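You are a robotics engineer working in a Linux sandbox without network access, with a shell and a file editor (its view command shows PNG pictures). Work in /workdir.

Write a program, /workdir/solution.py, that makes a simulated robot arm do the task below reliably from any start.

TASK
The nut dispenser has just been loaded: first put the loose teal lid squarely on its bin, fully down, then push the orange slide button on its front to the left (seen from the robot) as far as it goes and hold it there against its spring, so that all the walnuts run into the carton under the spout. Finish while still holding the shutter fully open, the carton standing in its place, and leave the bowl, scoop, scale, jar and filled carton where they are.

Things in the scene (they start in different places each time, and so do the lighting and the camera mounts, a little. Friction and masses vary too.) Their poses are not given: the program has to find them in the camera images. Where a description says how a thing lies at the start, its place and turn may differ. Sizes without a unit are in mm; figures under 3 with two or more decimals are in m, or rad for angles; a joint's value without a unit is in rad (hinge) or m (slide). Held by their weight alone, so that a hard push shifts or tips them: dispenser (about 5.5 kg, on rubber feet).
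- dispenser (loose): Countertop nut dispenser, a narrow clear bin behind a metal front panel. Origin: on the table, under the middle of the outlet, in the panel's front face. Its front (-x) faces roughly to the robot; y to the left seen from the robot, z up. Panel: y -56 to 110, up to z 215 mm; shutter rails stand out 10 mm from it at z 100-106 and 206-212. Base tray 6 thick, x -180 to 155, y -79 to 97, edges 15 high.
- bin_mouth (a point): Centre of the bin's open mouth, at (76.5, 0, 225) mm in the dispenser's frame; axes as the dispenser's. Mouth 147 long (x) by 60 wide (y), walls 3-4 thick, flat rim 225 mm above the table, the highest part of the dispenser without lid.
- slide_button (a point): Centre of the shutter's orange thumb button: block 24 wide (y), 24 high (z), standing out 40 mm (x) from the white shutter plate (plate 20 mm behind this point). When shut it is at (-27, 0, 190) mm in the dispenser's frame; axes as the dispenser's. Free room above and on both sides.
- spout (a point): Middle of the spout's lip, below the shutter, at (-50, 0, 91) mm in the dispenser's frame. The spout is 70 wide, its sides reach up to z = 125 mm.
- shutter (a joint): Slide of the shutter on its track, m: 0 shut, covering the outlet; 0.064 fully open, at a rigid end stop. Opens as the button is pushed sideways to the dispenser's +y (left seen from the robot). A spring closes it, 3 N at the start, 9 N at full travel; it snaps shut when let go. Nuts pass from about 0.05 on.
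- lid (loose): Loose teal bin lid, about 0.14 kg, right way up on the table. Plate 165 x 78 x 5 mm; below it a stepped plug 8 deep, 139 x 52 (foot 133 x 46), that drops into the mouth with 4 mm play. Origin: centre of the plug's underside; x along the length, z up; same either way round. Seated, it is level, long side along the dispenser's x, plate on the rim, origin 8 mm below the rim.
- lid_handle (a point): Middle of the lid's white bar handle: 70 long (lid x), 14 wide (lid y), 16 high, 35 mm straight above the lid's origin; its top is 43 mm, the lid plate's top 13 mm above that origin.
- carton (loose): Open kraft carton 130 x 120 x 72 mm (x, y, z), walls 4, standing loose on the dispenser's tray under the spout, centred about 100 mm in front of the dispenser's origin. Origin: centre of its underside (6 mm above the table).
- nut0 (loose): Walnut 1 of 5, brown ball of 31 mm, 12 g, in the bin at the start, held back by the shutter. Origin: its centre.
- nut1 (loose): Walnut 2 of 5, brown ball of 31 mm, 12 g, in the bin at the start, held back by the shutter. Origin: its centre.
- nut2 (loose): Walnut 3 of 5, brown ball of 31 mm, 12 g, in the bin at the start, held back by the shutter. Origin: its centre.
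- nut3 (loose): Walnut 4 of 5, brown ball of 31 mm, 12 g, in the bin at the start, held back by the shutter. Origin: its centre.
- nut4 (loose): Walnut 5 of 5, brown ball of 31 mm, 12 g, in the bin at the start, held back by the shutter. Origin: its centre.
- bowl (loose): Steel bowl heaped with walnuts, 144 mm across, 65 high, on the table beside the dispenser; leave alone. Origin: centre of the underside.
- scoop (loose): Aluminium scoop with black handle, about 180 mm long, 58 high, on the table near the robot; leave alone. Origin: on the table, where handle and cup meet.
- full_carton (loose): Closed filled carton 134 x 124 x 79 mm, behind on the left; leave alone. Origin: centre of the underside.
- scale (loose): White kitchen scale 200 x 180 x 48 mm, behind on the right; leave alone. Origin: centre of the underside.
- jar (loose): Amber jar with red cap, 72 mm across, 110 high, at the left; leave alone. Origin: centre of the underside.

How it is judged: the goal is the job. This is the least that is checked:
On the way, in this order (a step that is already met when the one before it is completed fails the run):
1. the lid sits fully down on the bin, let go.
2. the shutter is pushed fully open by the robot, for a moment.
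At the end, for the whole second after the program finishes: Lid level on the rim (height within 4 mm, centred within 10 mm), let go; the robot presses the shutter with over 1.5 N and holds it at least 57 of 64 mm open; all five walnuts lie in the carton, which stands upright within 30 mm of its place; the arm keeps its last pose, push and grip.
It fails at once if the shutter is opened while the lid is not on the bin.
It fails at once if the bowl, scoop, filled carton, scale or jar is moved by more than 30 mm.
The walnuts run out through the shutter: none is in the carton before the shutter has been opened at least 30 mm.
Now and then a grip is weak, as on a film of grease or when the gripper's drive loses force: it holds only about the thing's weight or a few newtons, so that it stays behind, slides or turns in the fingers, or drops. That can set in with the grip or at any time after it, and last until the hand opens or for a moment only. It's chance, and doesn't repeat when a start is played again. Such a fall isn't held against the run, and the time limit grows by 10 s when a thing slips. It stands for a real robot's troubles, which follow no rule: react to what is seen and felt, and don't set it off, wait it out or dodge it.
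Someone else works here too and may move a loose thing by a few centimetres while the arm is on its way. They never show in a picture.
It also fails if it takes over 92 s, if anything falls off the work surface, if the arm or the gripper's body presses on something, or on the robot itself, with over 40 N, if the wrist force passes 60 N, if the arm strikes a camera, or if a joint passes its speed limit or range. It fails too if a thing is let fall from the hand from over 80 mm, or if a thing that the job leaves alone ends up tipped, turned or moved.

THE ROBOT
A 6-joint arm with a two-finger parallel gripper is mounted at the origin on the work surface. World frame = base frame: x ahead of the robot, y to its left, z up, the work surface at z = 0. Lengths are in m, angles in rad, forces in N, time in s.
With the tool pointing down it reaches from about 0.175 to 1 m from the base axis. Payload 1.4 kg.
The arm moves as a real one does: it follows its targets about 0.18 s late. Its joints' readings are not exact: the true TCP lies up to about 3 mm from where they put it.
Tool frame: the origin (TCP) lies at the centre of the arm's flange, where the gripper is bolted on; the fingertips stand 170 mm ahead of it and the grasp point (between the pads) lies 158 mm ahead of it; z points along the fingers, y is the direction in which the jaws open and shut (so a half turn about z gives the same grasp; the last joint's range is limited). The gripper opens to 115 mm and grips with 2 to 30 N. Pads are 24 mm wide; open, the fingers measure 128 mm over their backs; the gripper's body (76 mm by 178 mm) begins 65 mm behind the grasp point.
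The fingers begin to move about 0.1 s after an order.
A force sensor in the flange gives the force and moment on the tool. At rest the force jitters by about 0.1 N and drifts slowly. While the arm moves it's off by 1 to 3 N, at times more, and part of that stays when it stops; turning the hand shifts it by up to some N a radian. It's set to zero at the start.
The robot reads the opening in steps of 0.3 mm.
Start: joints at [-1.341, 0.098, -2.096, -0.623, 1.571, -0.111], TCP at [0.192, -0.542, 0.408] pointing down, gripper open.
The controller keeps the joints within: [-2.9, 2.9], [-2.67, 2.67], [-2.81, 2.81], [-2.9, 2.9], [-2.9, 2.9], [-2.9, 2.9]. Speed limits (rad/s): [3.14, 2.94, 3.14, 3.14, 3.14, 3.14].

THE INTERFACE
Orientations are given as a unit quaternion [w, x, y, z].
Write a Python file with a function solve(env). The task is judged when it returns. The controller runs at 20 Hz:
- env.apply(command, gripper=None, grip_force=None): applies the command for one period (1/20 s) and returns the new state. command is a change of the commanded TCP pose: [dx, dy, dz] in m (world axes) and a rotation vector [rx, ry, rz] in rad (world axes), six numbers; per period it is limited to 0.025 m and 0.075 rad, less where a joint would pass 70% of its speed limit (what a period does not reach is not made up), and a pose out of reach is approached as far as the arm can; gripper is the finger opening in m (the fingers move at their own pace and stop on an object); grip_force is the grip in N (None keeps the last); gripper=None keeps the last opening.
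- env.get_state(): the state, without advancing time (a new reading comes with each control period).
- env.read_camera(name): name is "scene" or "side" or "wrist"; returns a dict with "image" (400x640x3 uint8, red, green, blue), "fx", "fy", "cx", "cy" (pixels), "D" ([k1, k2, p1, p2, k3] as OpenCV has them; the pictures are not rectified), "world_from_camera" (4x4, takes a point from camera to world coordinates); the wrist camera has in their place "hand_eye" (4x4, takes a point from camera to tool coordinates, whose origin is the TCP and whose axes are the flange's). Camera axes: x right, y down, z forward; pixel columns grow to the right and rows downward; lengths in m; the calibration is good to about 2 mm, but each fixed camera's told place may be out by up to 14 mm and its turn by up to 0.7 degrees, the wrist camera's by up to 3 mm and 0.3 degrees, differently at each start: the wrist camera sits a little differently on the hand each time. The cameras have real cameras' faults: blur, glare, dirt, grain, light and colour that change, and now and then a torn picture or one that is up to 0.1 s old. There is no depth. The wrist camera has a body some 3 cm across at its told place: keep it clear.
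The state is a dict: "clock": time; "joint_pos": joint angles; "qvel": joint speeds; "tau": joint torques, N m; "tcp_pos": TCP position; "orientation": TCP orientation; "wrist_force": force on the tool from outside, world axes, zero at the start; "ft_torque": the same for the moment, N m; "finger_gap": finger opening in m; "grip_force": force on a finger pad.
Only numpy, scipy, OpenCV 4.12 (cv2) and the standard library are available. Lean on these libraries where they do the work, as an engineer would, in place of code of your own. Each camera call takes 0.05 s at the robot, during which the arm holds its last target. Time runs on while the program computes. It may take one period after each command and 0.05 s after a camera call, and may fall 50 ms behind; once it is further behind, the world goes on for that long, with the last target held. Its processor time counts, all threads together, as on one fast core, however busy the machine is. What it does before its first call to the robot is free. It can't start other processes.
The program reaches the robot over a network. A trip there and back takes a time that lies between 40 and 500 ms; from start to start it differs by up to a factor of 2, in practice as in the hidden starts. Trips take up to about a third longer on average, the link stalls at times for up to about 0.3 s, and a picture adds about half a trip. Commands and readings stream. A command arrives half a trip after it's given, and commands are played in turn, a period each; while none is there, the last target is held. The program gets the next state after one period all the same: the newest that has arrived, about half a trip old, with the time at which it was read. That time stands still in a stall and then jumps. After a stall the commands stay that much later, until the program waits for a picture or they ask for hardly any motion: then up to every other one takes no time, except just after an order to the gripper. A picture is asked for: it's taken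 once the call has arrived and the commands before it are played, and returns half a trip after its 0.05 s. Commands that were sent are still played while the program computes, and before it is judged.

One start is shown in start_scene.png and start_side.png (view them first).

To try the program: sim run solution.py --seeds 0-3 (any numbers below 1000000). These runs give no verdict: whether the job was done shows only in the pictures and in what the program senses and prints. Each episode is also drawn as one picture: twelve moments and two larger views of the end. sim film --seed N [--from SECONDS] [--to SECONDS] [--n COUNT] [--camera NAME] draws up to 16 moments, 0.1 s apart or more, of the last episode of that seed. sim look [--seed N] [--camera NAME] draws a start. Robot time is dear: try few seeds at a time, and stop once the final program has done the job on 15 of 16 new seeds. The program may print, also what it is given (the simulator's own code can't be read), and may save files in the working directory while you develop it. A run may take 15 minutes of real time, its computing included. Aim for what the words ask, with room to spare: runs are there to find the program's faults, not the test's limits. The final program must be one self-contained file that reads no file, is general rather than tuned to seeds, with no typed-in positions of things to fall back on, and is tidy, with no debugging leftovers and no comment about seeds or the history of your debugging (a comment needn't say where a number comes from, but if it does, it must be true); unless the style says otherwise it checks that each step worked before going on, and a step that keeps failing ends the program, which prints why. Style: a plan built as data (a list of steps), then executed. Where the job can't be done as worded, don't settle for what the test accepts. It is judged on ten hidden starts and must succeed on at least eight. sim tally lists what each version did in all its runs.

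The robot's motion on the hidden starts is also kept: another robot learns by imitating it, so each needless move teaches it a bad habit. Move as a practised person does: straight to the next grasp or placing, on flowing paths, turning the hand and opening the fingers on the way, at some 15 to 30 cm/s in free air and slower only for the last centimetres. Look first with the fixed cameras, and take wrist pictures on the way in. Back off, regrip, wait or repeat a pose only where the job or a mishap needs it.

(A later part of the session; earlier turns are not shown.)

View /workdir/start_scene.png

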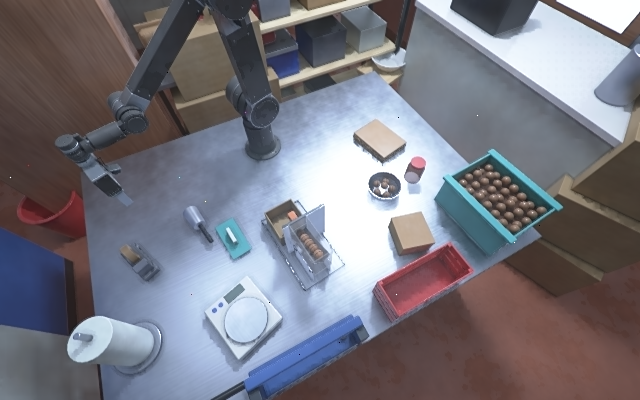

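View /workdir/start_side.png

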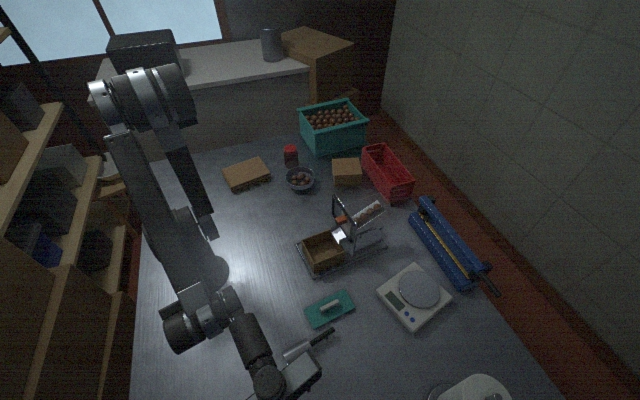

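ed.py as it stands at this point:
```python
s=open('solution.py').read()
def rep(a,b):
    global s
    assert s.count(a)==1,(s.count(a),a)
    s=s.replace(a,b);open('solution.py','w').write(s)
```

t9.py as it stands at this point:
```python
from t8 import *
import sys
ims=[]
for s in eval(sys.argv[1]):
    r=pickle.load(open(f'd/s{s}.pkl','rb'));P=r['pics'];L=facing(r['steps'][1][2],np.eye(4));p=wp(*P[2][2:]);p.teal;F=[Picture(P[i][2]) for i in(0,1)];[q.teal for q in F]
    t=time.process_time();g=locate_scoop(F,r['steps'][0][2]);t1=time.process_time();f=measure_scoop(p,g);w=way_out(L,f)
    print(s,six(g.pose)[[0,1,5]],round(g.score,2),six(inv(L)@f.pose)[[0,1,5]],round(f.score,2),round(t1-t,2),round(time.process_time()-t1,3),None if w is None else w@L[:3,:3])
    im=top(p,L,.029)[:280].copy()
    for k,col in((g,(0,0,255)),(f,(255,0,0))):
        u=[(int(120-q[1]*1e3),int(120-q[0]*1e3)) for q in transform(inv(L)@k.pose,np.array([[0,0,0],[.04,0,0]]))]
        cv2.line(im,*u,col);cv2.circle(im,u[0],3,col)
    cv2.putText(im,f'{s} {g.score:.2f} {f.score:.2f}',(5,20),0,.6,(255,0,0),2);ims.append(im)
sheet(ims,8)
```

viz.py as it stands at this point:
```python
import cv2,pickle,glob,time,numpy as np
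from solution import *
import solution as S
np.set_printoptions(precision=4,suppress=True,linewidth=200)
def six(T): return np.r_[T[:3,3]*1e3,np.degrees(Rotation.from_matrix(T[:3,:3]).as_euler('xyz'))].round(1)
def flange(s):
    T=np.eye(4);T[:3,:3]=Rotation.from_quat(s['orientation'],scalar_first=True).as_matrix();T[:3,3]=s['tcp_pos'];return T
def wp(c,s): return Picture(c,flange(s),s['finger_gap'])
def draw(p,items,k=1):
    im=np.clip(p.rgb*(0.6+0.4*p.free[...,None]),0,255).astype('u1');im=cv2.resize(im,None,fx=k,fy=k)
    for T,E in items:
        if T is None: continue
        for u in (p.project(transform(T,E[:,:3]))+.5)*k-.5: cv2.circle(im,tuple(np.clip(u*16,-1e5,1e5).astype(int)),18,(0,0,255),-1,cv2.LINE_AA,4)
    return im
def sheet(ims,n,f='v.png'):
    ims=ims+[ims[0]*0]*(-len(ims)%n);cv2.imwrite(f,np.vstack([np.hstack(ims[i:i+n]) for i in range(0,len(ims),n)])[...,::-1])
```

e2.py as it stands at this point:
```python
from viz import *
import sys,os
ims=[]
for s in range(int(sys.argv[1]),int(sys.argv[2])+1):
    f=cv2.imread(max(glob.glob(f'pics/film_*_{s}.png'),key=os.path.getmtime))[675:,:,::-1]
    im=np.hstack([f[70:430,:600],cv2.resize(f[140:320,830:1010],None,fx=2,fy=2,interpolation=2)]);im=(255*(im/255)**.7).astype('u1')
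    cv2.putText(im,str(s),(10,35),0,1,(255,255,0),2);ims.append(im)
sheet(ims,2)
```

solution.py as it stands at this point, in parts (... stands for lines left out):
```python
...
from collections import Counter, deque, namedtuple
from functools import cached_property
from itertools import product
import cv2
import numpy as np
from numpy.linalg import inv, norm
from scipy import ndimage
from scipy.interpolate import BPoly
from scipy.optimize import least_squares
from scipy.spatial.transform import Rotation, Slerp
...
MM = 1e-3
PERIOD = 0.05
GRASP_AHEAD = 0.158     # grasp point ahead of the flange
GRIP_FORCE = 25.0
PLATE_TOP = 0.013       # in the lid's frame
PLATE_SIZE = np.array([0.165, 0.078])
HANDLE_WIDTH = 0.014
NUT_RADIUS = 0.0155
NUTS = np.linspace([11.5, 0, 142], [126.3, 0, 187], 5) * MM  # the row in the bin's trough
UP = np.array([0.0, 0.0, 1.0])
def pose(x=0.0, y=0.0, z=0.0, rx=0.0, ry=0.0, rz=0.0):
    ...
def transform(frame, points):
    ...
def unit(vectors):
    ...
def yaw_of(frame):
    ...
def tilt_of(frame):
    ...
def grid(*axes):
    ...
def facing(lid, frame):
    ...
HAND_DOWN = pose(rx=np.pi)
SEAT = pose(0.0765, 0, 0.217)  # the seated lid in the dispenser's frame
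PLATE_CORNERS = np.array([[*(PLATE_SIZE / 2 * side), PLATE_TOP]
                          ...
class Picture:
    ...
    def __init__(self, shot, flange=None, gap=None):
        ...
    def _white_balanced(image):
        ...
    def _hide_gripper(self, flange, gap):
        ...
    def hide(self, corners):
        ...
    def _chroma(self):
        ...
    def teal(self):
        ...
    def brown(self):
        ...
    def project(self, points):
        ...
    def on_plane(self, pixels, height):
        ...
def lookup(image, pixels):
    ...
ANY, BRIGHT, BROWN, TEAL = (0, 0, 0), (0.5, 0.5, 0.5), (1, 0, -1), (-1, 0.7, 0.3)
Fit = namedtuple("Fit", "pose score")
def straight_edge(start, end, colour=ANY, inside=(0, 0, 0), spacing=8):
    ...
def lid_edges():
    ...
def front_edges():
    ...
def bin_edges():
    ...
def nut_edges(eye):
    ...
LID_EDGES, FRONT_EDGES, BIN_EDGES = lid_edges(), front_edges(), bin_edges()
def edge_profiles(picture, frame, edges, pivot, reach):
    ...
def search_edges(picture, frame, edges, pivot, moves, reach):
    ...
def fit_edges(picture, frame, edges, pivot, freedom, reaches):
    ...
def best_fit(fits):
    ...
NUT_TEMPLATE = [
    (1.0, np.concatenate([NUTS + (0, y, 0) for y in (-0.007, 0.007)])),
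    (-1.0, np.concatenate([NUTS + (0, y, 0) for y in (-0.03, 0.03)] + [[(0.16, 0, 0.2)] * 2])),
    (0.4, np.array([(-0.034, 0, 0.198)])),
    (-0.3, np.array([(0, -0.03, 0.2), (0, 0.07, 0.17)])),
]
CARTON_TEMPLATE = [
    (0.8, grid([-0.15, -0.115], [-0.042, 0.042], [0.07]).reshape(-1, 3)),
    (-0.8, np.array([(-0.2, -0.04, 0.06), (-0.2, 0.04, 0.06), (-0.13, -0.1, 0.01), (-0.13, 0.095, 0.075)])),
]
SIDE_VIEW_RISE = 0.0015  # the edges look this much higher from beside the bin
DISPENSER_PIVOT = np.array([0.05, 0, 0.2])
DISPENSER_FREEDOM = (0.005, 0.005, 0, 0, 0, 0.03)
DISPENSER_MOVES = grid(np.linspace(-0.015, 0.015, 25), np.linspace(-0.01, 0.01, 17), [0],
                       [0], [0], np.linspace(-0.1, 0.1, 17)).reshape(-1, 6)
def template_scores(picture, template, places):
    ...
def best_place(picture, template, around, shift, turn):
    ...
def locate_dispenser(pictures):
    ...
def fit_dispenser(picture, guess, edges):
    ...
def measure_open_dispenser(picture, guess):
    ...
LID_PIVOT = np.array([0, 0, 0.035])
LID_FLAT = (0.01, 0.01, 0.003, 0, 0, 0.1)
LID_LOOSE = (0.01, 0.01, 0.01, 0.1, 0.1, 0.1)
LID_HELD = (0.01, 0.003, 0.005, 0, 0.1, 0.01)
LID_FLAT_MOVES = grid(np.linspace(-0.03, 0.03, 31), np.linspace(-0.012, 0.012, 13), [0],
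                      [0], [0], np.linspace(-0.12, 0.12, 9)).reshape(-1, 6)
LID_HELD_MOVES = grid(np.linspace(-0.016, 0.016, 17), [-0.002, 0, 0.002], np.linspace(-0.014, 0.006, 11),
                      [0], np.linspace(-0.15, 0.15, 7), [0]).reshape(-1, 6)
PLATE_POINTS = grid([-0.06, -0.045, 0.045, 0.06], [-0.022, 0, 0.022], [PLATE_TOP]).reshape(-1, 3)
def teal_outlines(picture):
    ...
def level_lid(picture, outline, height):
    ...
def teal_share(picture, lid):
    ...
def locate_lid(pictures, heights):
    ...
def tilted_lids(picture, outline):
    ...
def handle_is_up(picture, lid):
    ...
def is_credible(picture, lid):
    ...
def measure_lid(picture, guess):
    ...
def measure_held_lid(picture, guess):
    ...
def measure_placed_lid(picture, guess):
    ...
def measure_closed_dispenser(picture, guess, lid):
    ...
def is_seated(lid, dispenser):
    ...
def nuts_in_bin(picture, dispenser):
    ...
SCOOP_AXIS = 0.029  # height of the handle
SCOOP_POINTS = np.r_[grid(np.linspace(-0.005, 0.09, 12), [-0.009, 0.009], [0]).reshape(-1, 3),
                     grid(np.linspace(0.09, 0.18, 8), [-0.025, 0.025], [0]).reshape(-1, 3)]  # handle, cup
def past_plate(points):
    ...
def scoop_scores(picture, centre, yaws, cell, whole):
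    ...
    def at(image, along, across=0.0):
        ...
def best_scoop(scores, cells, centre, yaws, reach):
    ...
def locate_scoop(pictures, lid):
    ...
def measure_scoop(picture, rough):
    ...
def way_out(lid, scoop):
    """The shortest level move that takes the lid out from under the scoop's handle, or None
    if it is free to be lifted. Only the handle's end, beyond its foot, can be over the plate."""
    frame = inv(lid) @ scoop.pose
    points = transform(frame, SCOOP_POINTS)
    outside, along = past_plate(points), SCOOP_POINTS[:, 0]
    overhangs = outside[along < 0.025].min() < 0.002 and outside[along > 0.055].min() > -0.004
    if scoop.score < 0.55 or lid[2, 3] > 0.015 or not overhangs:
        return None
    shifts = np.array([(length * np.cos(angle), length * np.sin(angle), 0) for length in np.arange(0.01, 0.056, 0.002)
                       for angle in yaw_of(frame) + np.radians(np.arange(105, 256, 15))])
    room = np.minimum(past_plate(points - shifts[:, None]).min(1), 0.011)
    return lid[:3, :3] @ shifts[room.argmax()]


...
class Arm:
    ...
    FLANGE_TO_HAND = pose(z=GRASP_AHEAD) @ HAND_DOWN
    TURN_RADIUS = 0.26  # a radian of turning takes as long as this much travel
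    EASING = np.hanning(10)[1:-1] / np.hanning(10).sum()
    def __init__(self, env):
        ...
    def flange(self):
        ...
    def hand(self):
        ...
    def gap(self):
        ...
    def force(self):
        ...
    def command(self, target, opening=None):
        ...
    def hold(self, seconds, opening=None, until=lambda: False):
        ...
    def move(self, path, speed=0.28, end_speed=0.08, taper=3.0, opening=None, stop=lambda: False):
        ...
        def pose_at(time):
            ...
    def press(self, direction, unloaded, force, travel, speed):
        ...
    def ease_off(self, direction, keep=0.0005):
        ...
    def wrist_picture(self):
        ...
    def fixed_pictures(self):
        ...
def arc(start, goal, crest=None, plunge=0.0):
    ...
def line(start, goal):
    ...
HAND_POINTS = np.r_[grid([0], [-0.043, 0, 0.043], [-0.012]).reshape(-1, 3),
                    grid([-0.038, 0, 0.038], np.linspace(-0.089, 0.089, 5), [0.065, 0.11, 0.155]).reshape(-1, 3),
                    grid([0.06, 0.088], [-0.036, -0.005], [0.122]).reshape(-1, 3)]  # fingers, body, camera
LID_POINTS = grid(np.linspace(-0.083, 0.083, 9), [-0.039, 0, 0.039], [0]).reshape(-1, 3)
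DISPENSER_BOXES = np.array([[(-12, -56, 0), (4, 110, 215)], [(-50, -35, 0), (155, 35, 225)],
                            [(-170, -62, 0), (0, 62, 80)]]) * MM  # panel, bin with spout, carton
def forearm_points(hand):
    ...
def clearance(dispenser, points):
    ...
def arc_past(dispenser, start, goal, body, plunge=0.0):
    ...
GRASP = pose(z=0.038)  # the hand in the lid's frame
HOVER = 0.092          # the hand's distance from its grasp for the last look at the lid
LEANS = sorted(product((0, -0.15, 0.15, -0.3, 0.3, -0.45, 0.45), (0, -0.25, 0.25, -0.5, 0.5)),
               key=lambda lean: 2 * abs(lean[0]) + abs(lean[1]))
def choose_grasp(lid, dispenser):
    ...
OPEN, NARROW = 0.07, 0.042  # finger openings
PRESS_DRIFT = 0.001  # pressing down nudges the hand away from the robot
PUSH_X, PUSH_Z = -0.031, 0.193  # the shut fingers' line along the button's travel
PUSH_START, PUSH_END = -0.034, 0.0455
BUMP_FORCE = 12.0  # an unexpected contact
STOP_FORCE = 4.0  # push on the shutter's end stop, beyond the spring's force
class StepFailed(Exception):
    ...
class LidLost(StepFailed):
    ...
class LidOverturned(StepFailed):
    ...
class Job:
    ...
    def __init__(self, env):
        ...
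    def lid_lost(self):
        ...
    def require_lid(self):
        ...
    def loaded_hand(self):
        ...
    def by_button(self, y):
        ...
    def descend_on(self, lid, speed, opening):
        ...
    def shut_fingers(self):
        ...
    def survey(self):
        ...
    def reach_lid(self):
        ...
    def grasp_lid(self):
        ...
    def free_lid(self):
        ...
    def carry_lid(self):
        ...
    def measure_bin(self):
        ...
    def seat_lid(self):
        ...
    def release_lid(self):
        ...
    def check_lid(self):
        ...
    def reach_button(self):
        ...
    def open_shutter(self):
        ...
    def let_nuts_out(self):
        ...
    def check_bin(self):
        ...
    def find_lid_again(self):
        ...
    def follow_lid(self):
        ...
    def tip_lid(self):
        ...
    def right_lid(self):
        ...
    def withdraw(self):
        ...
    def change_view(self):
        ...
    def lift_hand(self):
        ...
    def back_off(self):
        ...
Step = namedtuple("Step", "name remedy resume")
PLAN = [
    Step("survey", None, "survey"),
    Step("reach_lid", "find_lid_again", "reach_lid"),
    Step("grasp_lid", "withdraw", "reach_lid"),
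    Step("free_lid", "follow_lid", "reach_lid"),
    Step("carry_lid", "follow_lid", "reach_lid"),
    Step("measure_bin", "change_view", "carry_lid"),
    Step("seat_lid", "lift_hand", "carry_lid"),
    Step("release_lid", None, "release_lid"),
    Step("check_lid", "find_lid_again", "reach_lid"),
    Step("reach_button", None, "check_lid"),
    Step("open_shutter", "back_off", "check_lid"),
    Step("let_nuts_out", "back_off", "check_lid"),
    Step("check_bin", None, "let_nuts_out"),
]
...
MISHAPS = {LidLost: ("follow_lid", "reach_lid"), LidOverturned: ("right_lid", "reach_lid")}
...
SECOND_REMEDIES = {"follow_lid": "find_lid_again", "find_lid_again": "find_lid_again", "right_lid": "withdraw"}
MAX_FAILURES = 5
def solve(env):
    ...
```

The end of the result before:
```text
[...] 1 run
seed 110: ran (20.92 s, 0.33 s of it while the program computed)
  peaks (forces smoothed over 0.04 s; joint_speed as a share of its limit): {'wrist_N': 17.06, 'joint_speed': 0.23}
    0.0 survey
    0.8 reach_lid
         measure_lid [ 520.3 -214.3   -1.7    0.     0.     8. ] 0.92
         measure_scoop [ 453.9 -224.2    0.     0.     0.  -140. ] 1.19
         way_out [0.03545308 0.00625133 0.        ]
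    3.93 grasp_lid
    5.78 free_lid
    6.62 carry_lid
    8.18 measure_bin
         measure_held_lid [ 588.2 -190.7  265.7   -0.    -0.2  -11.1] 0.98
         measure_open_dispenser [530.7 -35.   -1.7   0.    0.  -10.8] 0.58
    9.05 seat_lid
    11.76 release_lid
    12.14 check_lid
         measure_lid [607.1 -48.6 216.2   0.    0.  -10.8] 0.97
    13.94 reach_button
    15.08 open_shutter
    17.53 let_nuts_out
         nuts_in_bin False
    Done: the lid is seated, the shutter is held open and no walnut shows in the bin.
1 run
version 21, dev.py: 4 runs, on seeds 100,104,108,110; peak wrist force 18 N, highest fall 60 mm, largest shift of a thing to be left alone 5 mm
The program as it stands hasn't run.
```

```bash
cd /workdir; python3 - <<'E'
from ed import rep
rep("outside[along > 0.055].min() > -0.004","outside[along > 0.055].min() > 0.003")
E
OMP_NUM_THREADS=1 python3 t9.py "[100,104,108,110,*range(1,19),20,21]" | grep -v None; awk 'length>120' solution.py
cat > ov.py <<'E'
from viz import *
import os,sys
ims=[]
for s in eval(sys.argv[1]):
    f=cv2.imread(max(glob.glob(f'pics/film_*_{s}.png'),key=os.path.getmtime),0)
    A=f[:225,:300];B=f[450:675,900:]
    ims.append(cv2.resize(np.dstack([A,B,B])[55:205,60:250],None,fx=2.5,fy=2.5,interpolation=2));cv2.putText(ims[-1],str(s),(10,35),0,1,(255,255,0),2)
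sheet(ims,4,'v2.png')
E
sim run solution.py --seeds 200-207 | grep -v -e drawn -e printed; sim tally | tail -1; python3 e2.py 200 207; python3 ov.py "[100,104,108,110,*range(200,208)]"
```

View /workdir/v.png

View /workdir/v2.png

```text
seed 200: ran (20.16 s, 0.28 s of it while the program computed)
  peaks (forces smoothed over 0.04 s; joint_speed as a share of its limit): {'wrist_N': 15.38, 'joint_speed': 0.25}
    Done: the lid is seated, the shutter is held open and no walnut shows in the bin.
seed 201: ran (22.72 s, 0.26 s of it while the program computed)
  peaks (forces smoothed over 0.04 s; joint_speed as a share of its limit): {'wrist_N': 17.02, 'joint_speed': 0.28}
    Done: the lid is seated, the shutter is held open and no walnut shows in the bin.
seed 202: ran (21.32 s, 0.26 s of it while the program computed)
  peaks (forces smoothed over 0.04 s; joint_speed as a share of its limit): {'wrist_N': 19.59, 'joint_speed': 0.22}
    Done: the lid is seated, the shutter is held open and no walnut shows in the bin.
seed 203: ran (22.2 s, 0.23 s of it while the program computed)
  peaks (forces smoothed over 0.04 s; joint_speed as a share of its limit): {'wrist_N': 15.9, 'joint_speed': 0.26}; upsets: ['lid was moved 23 mm at 4.6 s']
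    Done: the lid is seated, the shutter is held open and no walnut shows in the bin.
seed 204: ran (20.8 s, 0.18 s of it while the program computed)
  peaks (forces smoothed over 0.04 s; joint_speed as a share of its limit): {'wrist_N': 16.09, 'joint_speed': 0.27}
    Done: the lid is seated, the shutter is held open and no walnut shows in the bin.
seed 205: ran (20.24 s, 0.25 s of it while the program computed)
  peaks (forces smoothed over 0.04 s; joint_speed as a share of its limit): {'wrist_N': 16.37, 'joint_speed': 0.22}; upsets: ['lid was moved 21 mm at 2.1 s']
    Done: the lid is seated, the shutter is held open and no walnut shows in the bin.
seed 206: ran (24.76 s, 0.17 s of it while the program computed)
  peaks (forces smoothed over 0.04 s; joint_speed as a share of its limit): {'wrist_N': 15.9, 'joint_speed': 0.3}; upsets: ['lid was moved 22 mm at 3.8 s']
    carry_lid: the lid slipped out of the fingers
    Done: the lid is seated, the shutter is held open and no walnut shows in the bin.
seed 207: ran (20.71 s, 0.28 s of it while the program computed)
  peaks (forces smoothed over 0.04 s; joint_speed as a share of its limit): {'wrist_N': 16.21, 'joint_speed': 0.27}; upsets: ['lid was moved 16 mm at 3.3 s']
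    Done: the lid is seated, the shutter is held open and no walnut shows in the bin.
8 run
version 22, solution.py as it stands: 8 runs, on seeds 200-207; peak wrist force 20 N, highest fall 67 mm, largest shift of a thing to be left alone 7 mm
Traceback (most recent call last):
  File "/workdir/t9.py", line 5, in <module>
    r=pickle.load(open(f'd/s{s}.pkl','rb'));P=r['pics'];L=facing(r['steps'][1][2],np.eye(4));p=wp(*P[2][2:]);p.teal;F=[Picture(P[i][2]) for i in(0,1)];[q.teal for q in F]
ModuleNotFoundError: No module named 'program'
```

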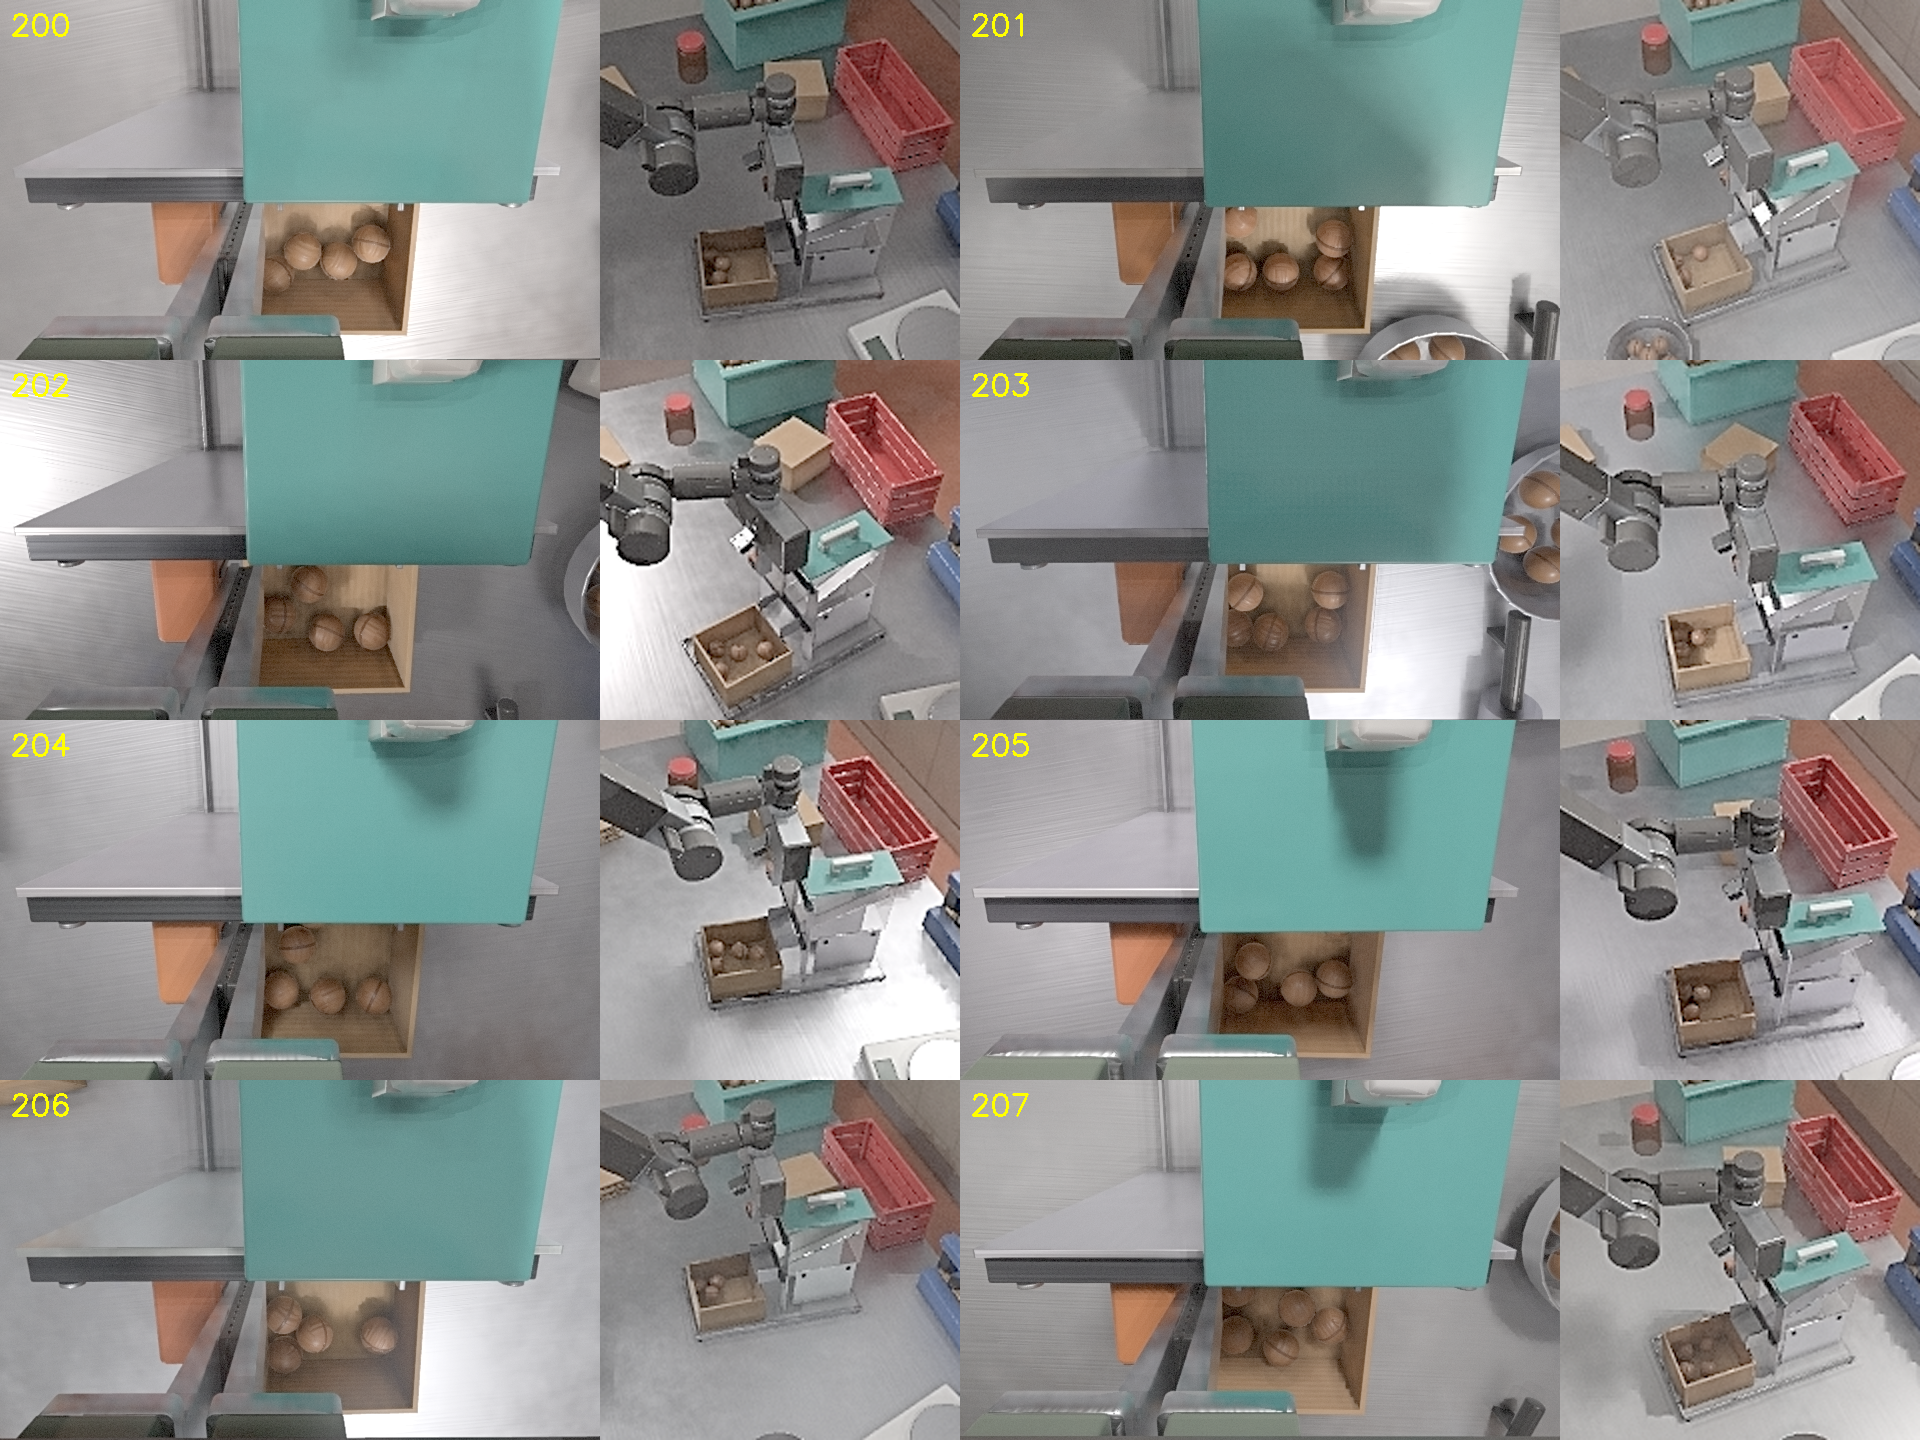

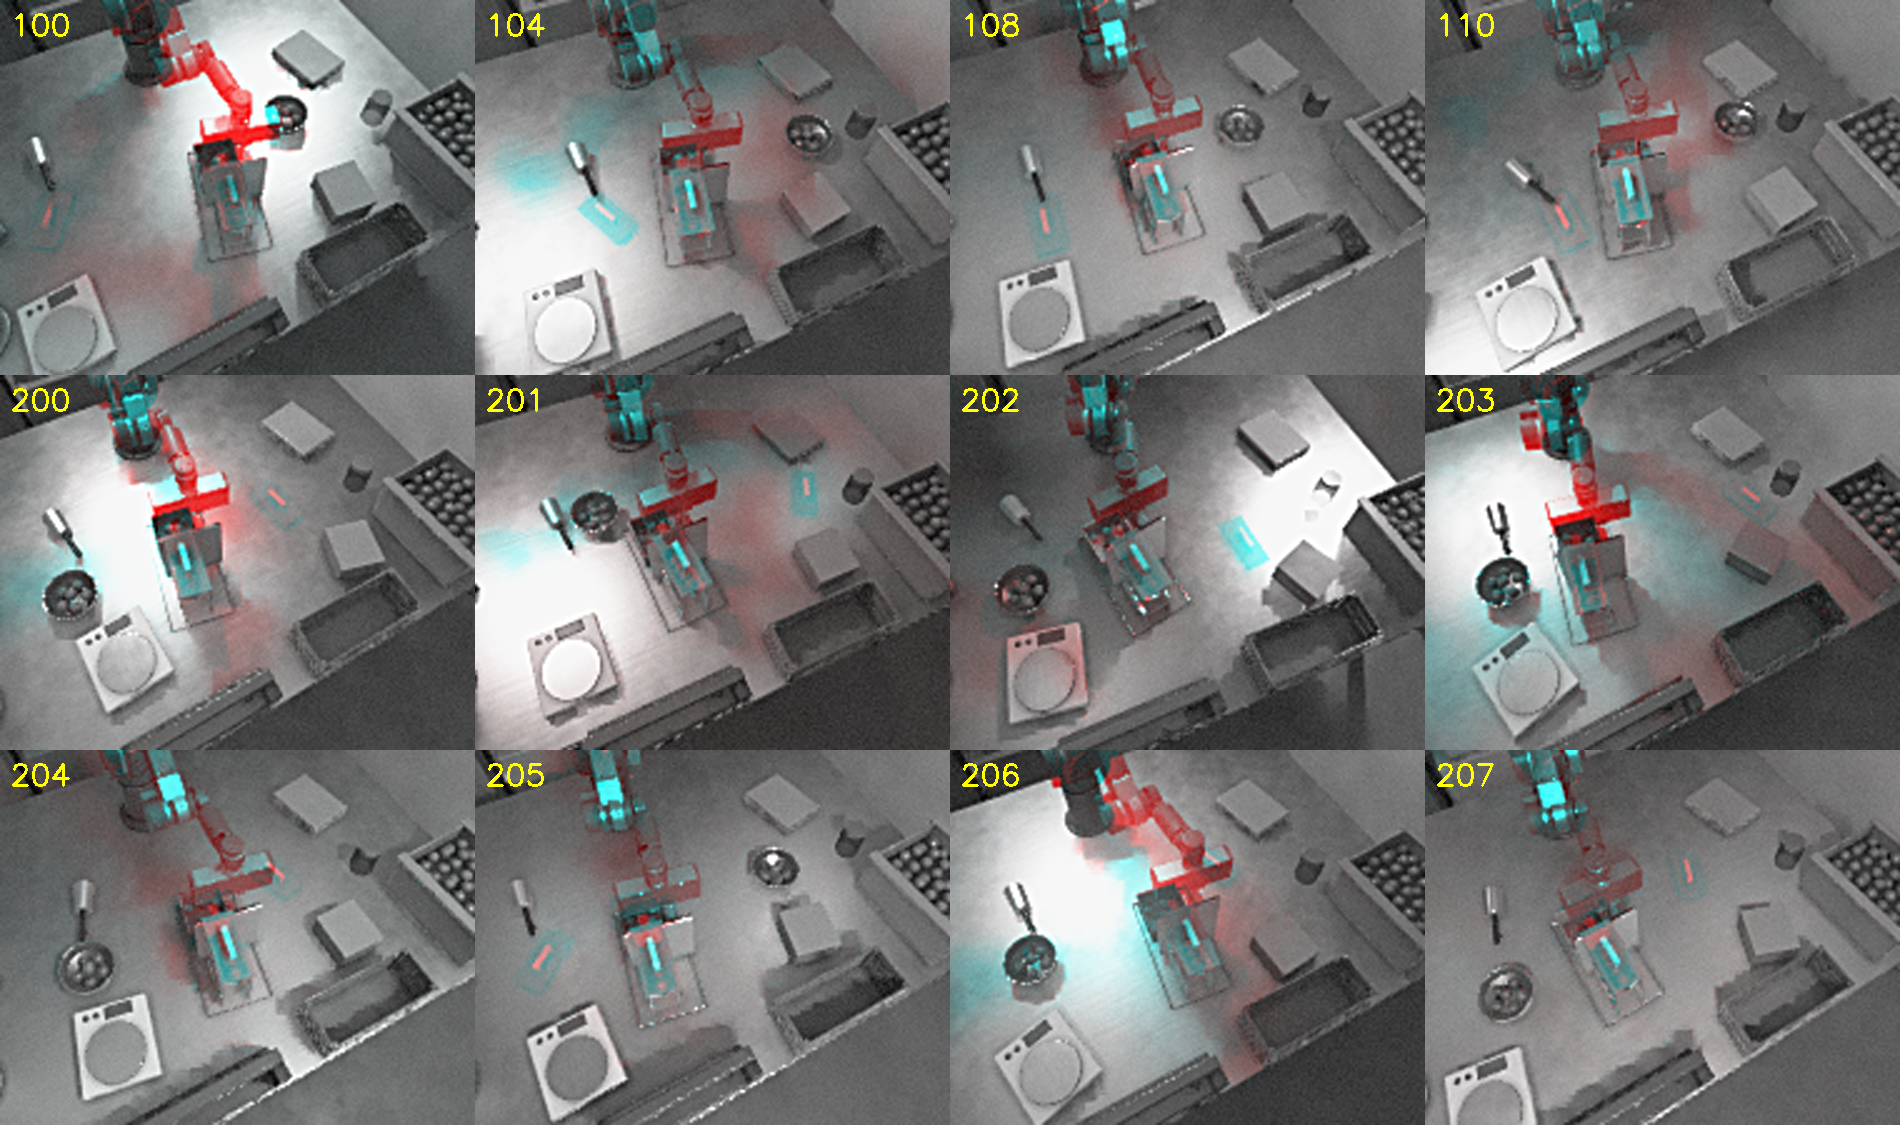

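```bash
cd /workdir; echo "import sys;sys.modules['program']=S" >> viz.py; OMP_NUM_THREADS=1 python3 t9.py "[100,104,108,110,*range(1,19),20,21]" | grep -v None; for s in $(seq 208 239); do f=$(sim look --seed $s --camera scene | awk '{print $2}'); mv $f looks/scene_$s.png; done; python3 -c "
from viz import *
ims=[]
for s in range(208,240):
    im=cv2.resize(cv2.imread(f'looks/scene_{s}.png')[170:320,160:280,::-1],None,fx=2,fy=2);cv2.putText(im,str(s),(5,25),0,.8,(255,0,0),2);ims.append(im)
sheet(ims,8)"
```

View /workdir/v.png

```text
100 [ 331.9 -420.7 -170. ] 0.29 [ -75.7  -27.8 -145.6] 0.91 0.06 0.006 [0.0169 0.0197 0.    ]
104 [ 440.1 -242.4  180. ] 0.87 [-60.   20.5 151.4] 2.21 0.04 0.01 [ 0.0009 -0.04    0.    ]
108 [ 404.7 -323.5  180. ] 0.99 [ -72.9   25.1 -177.1] 1.94 0.04 0.006 [ 0.0274 -0.0059  0.    ]
110 [ 466.7 -223.9 -150. ] 0.74 [ -67.1   -0.6 -148. ] 1.19 0.05 0.01 [0.036  0.0013 0.    ]
8 [ 372.7 -340.7  180. ] 0.77 [ -67.3    9.  -151.8] 1.14 0.06 0.01 [ 0.036  -0.0011  0.    ]
```

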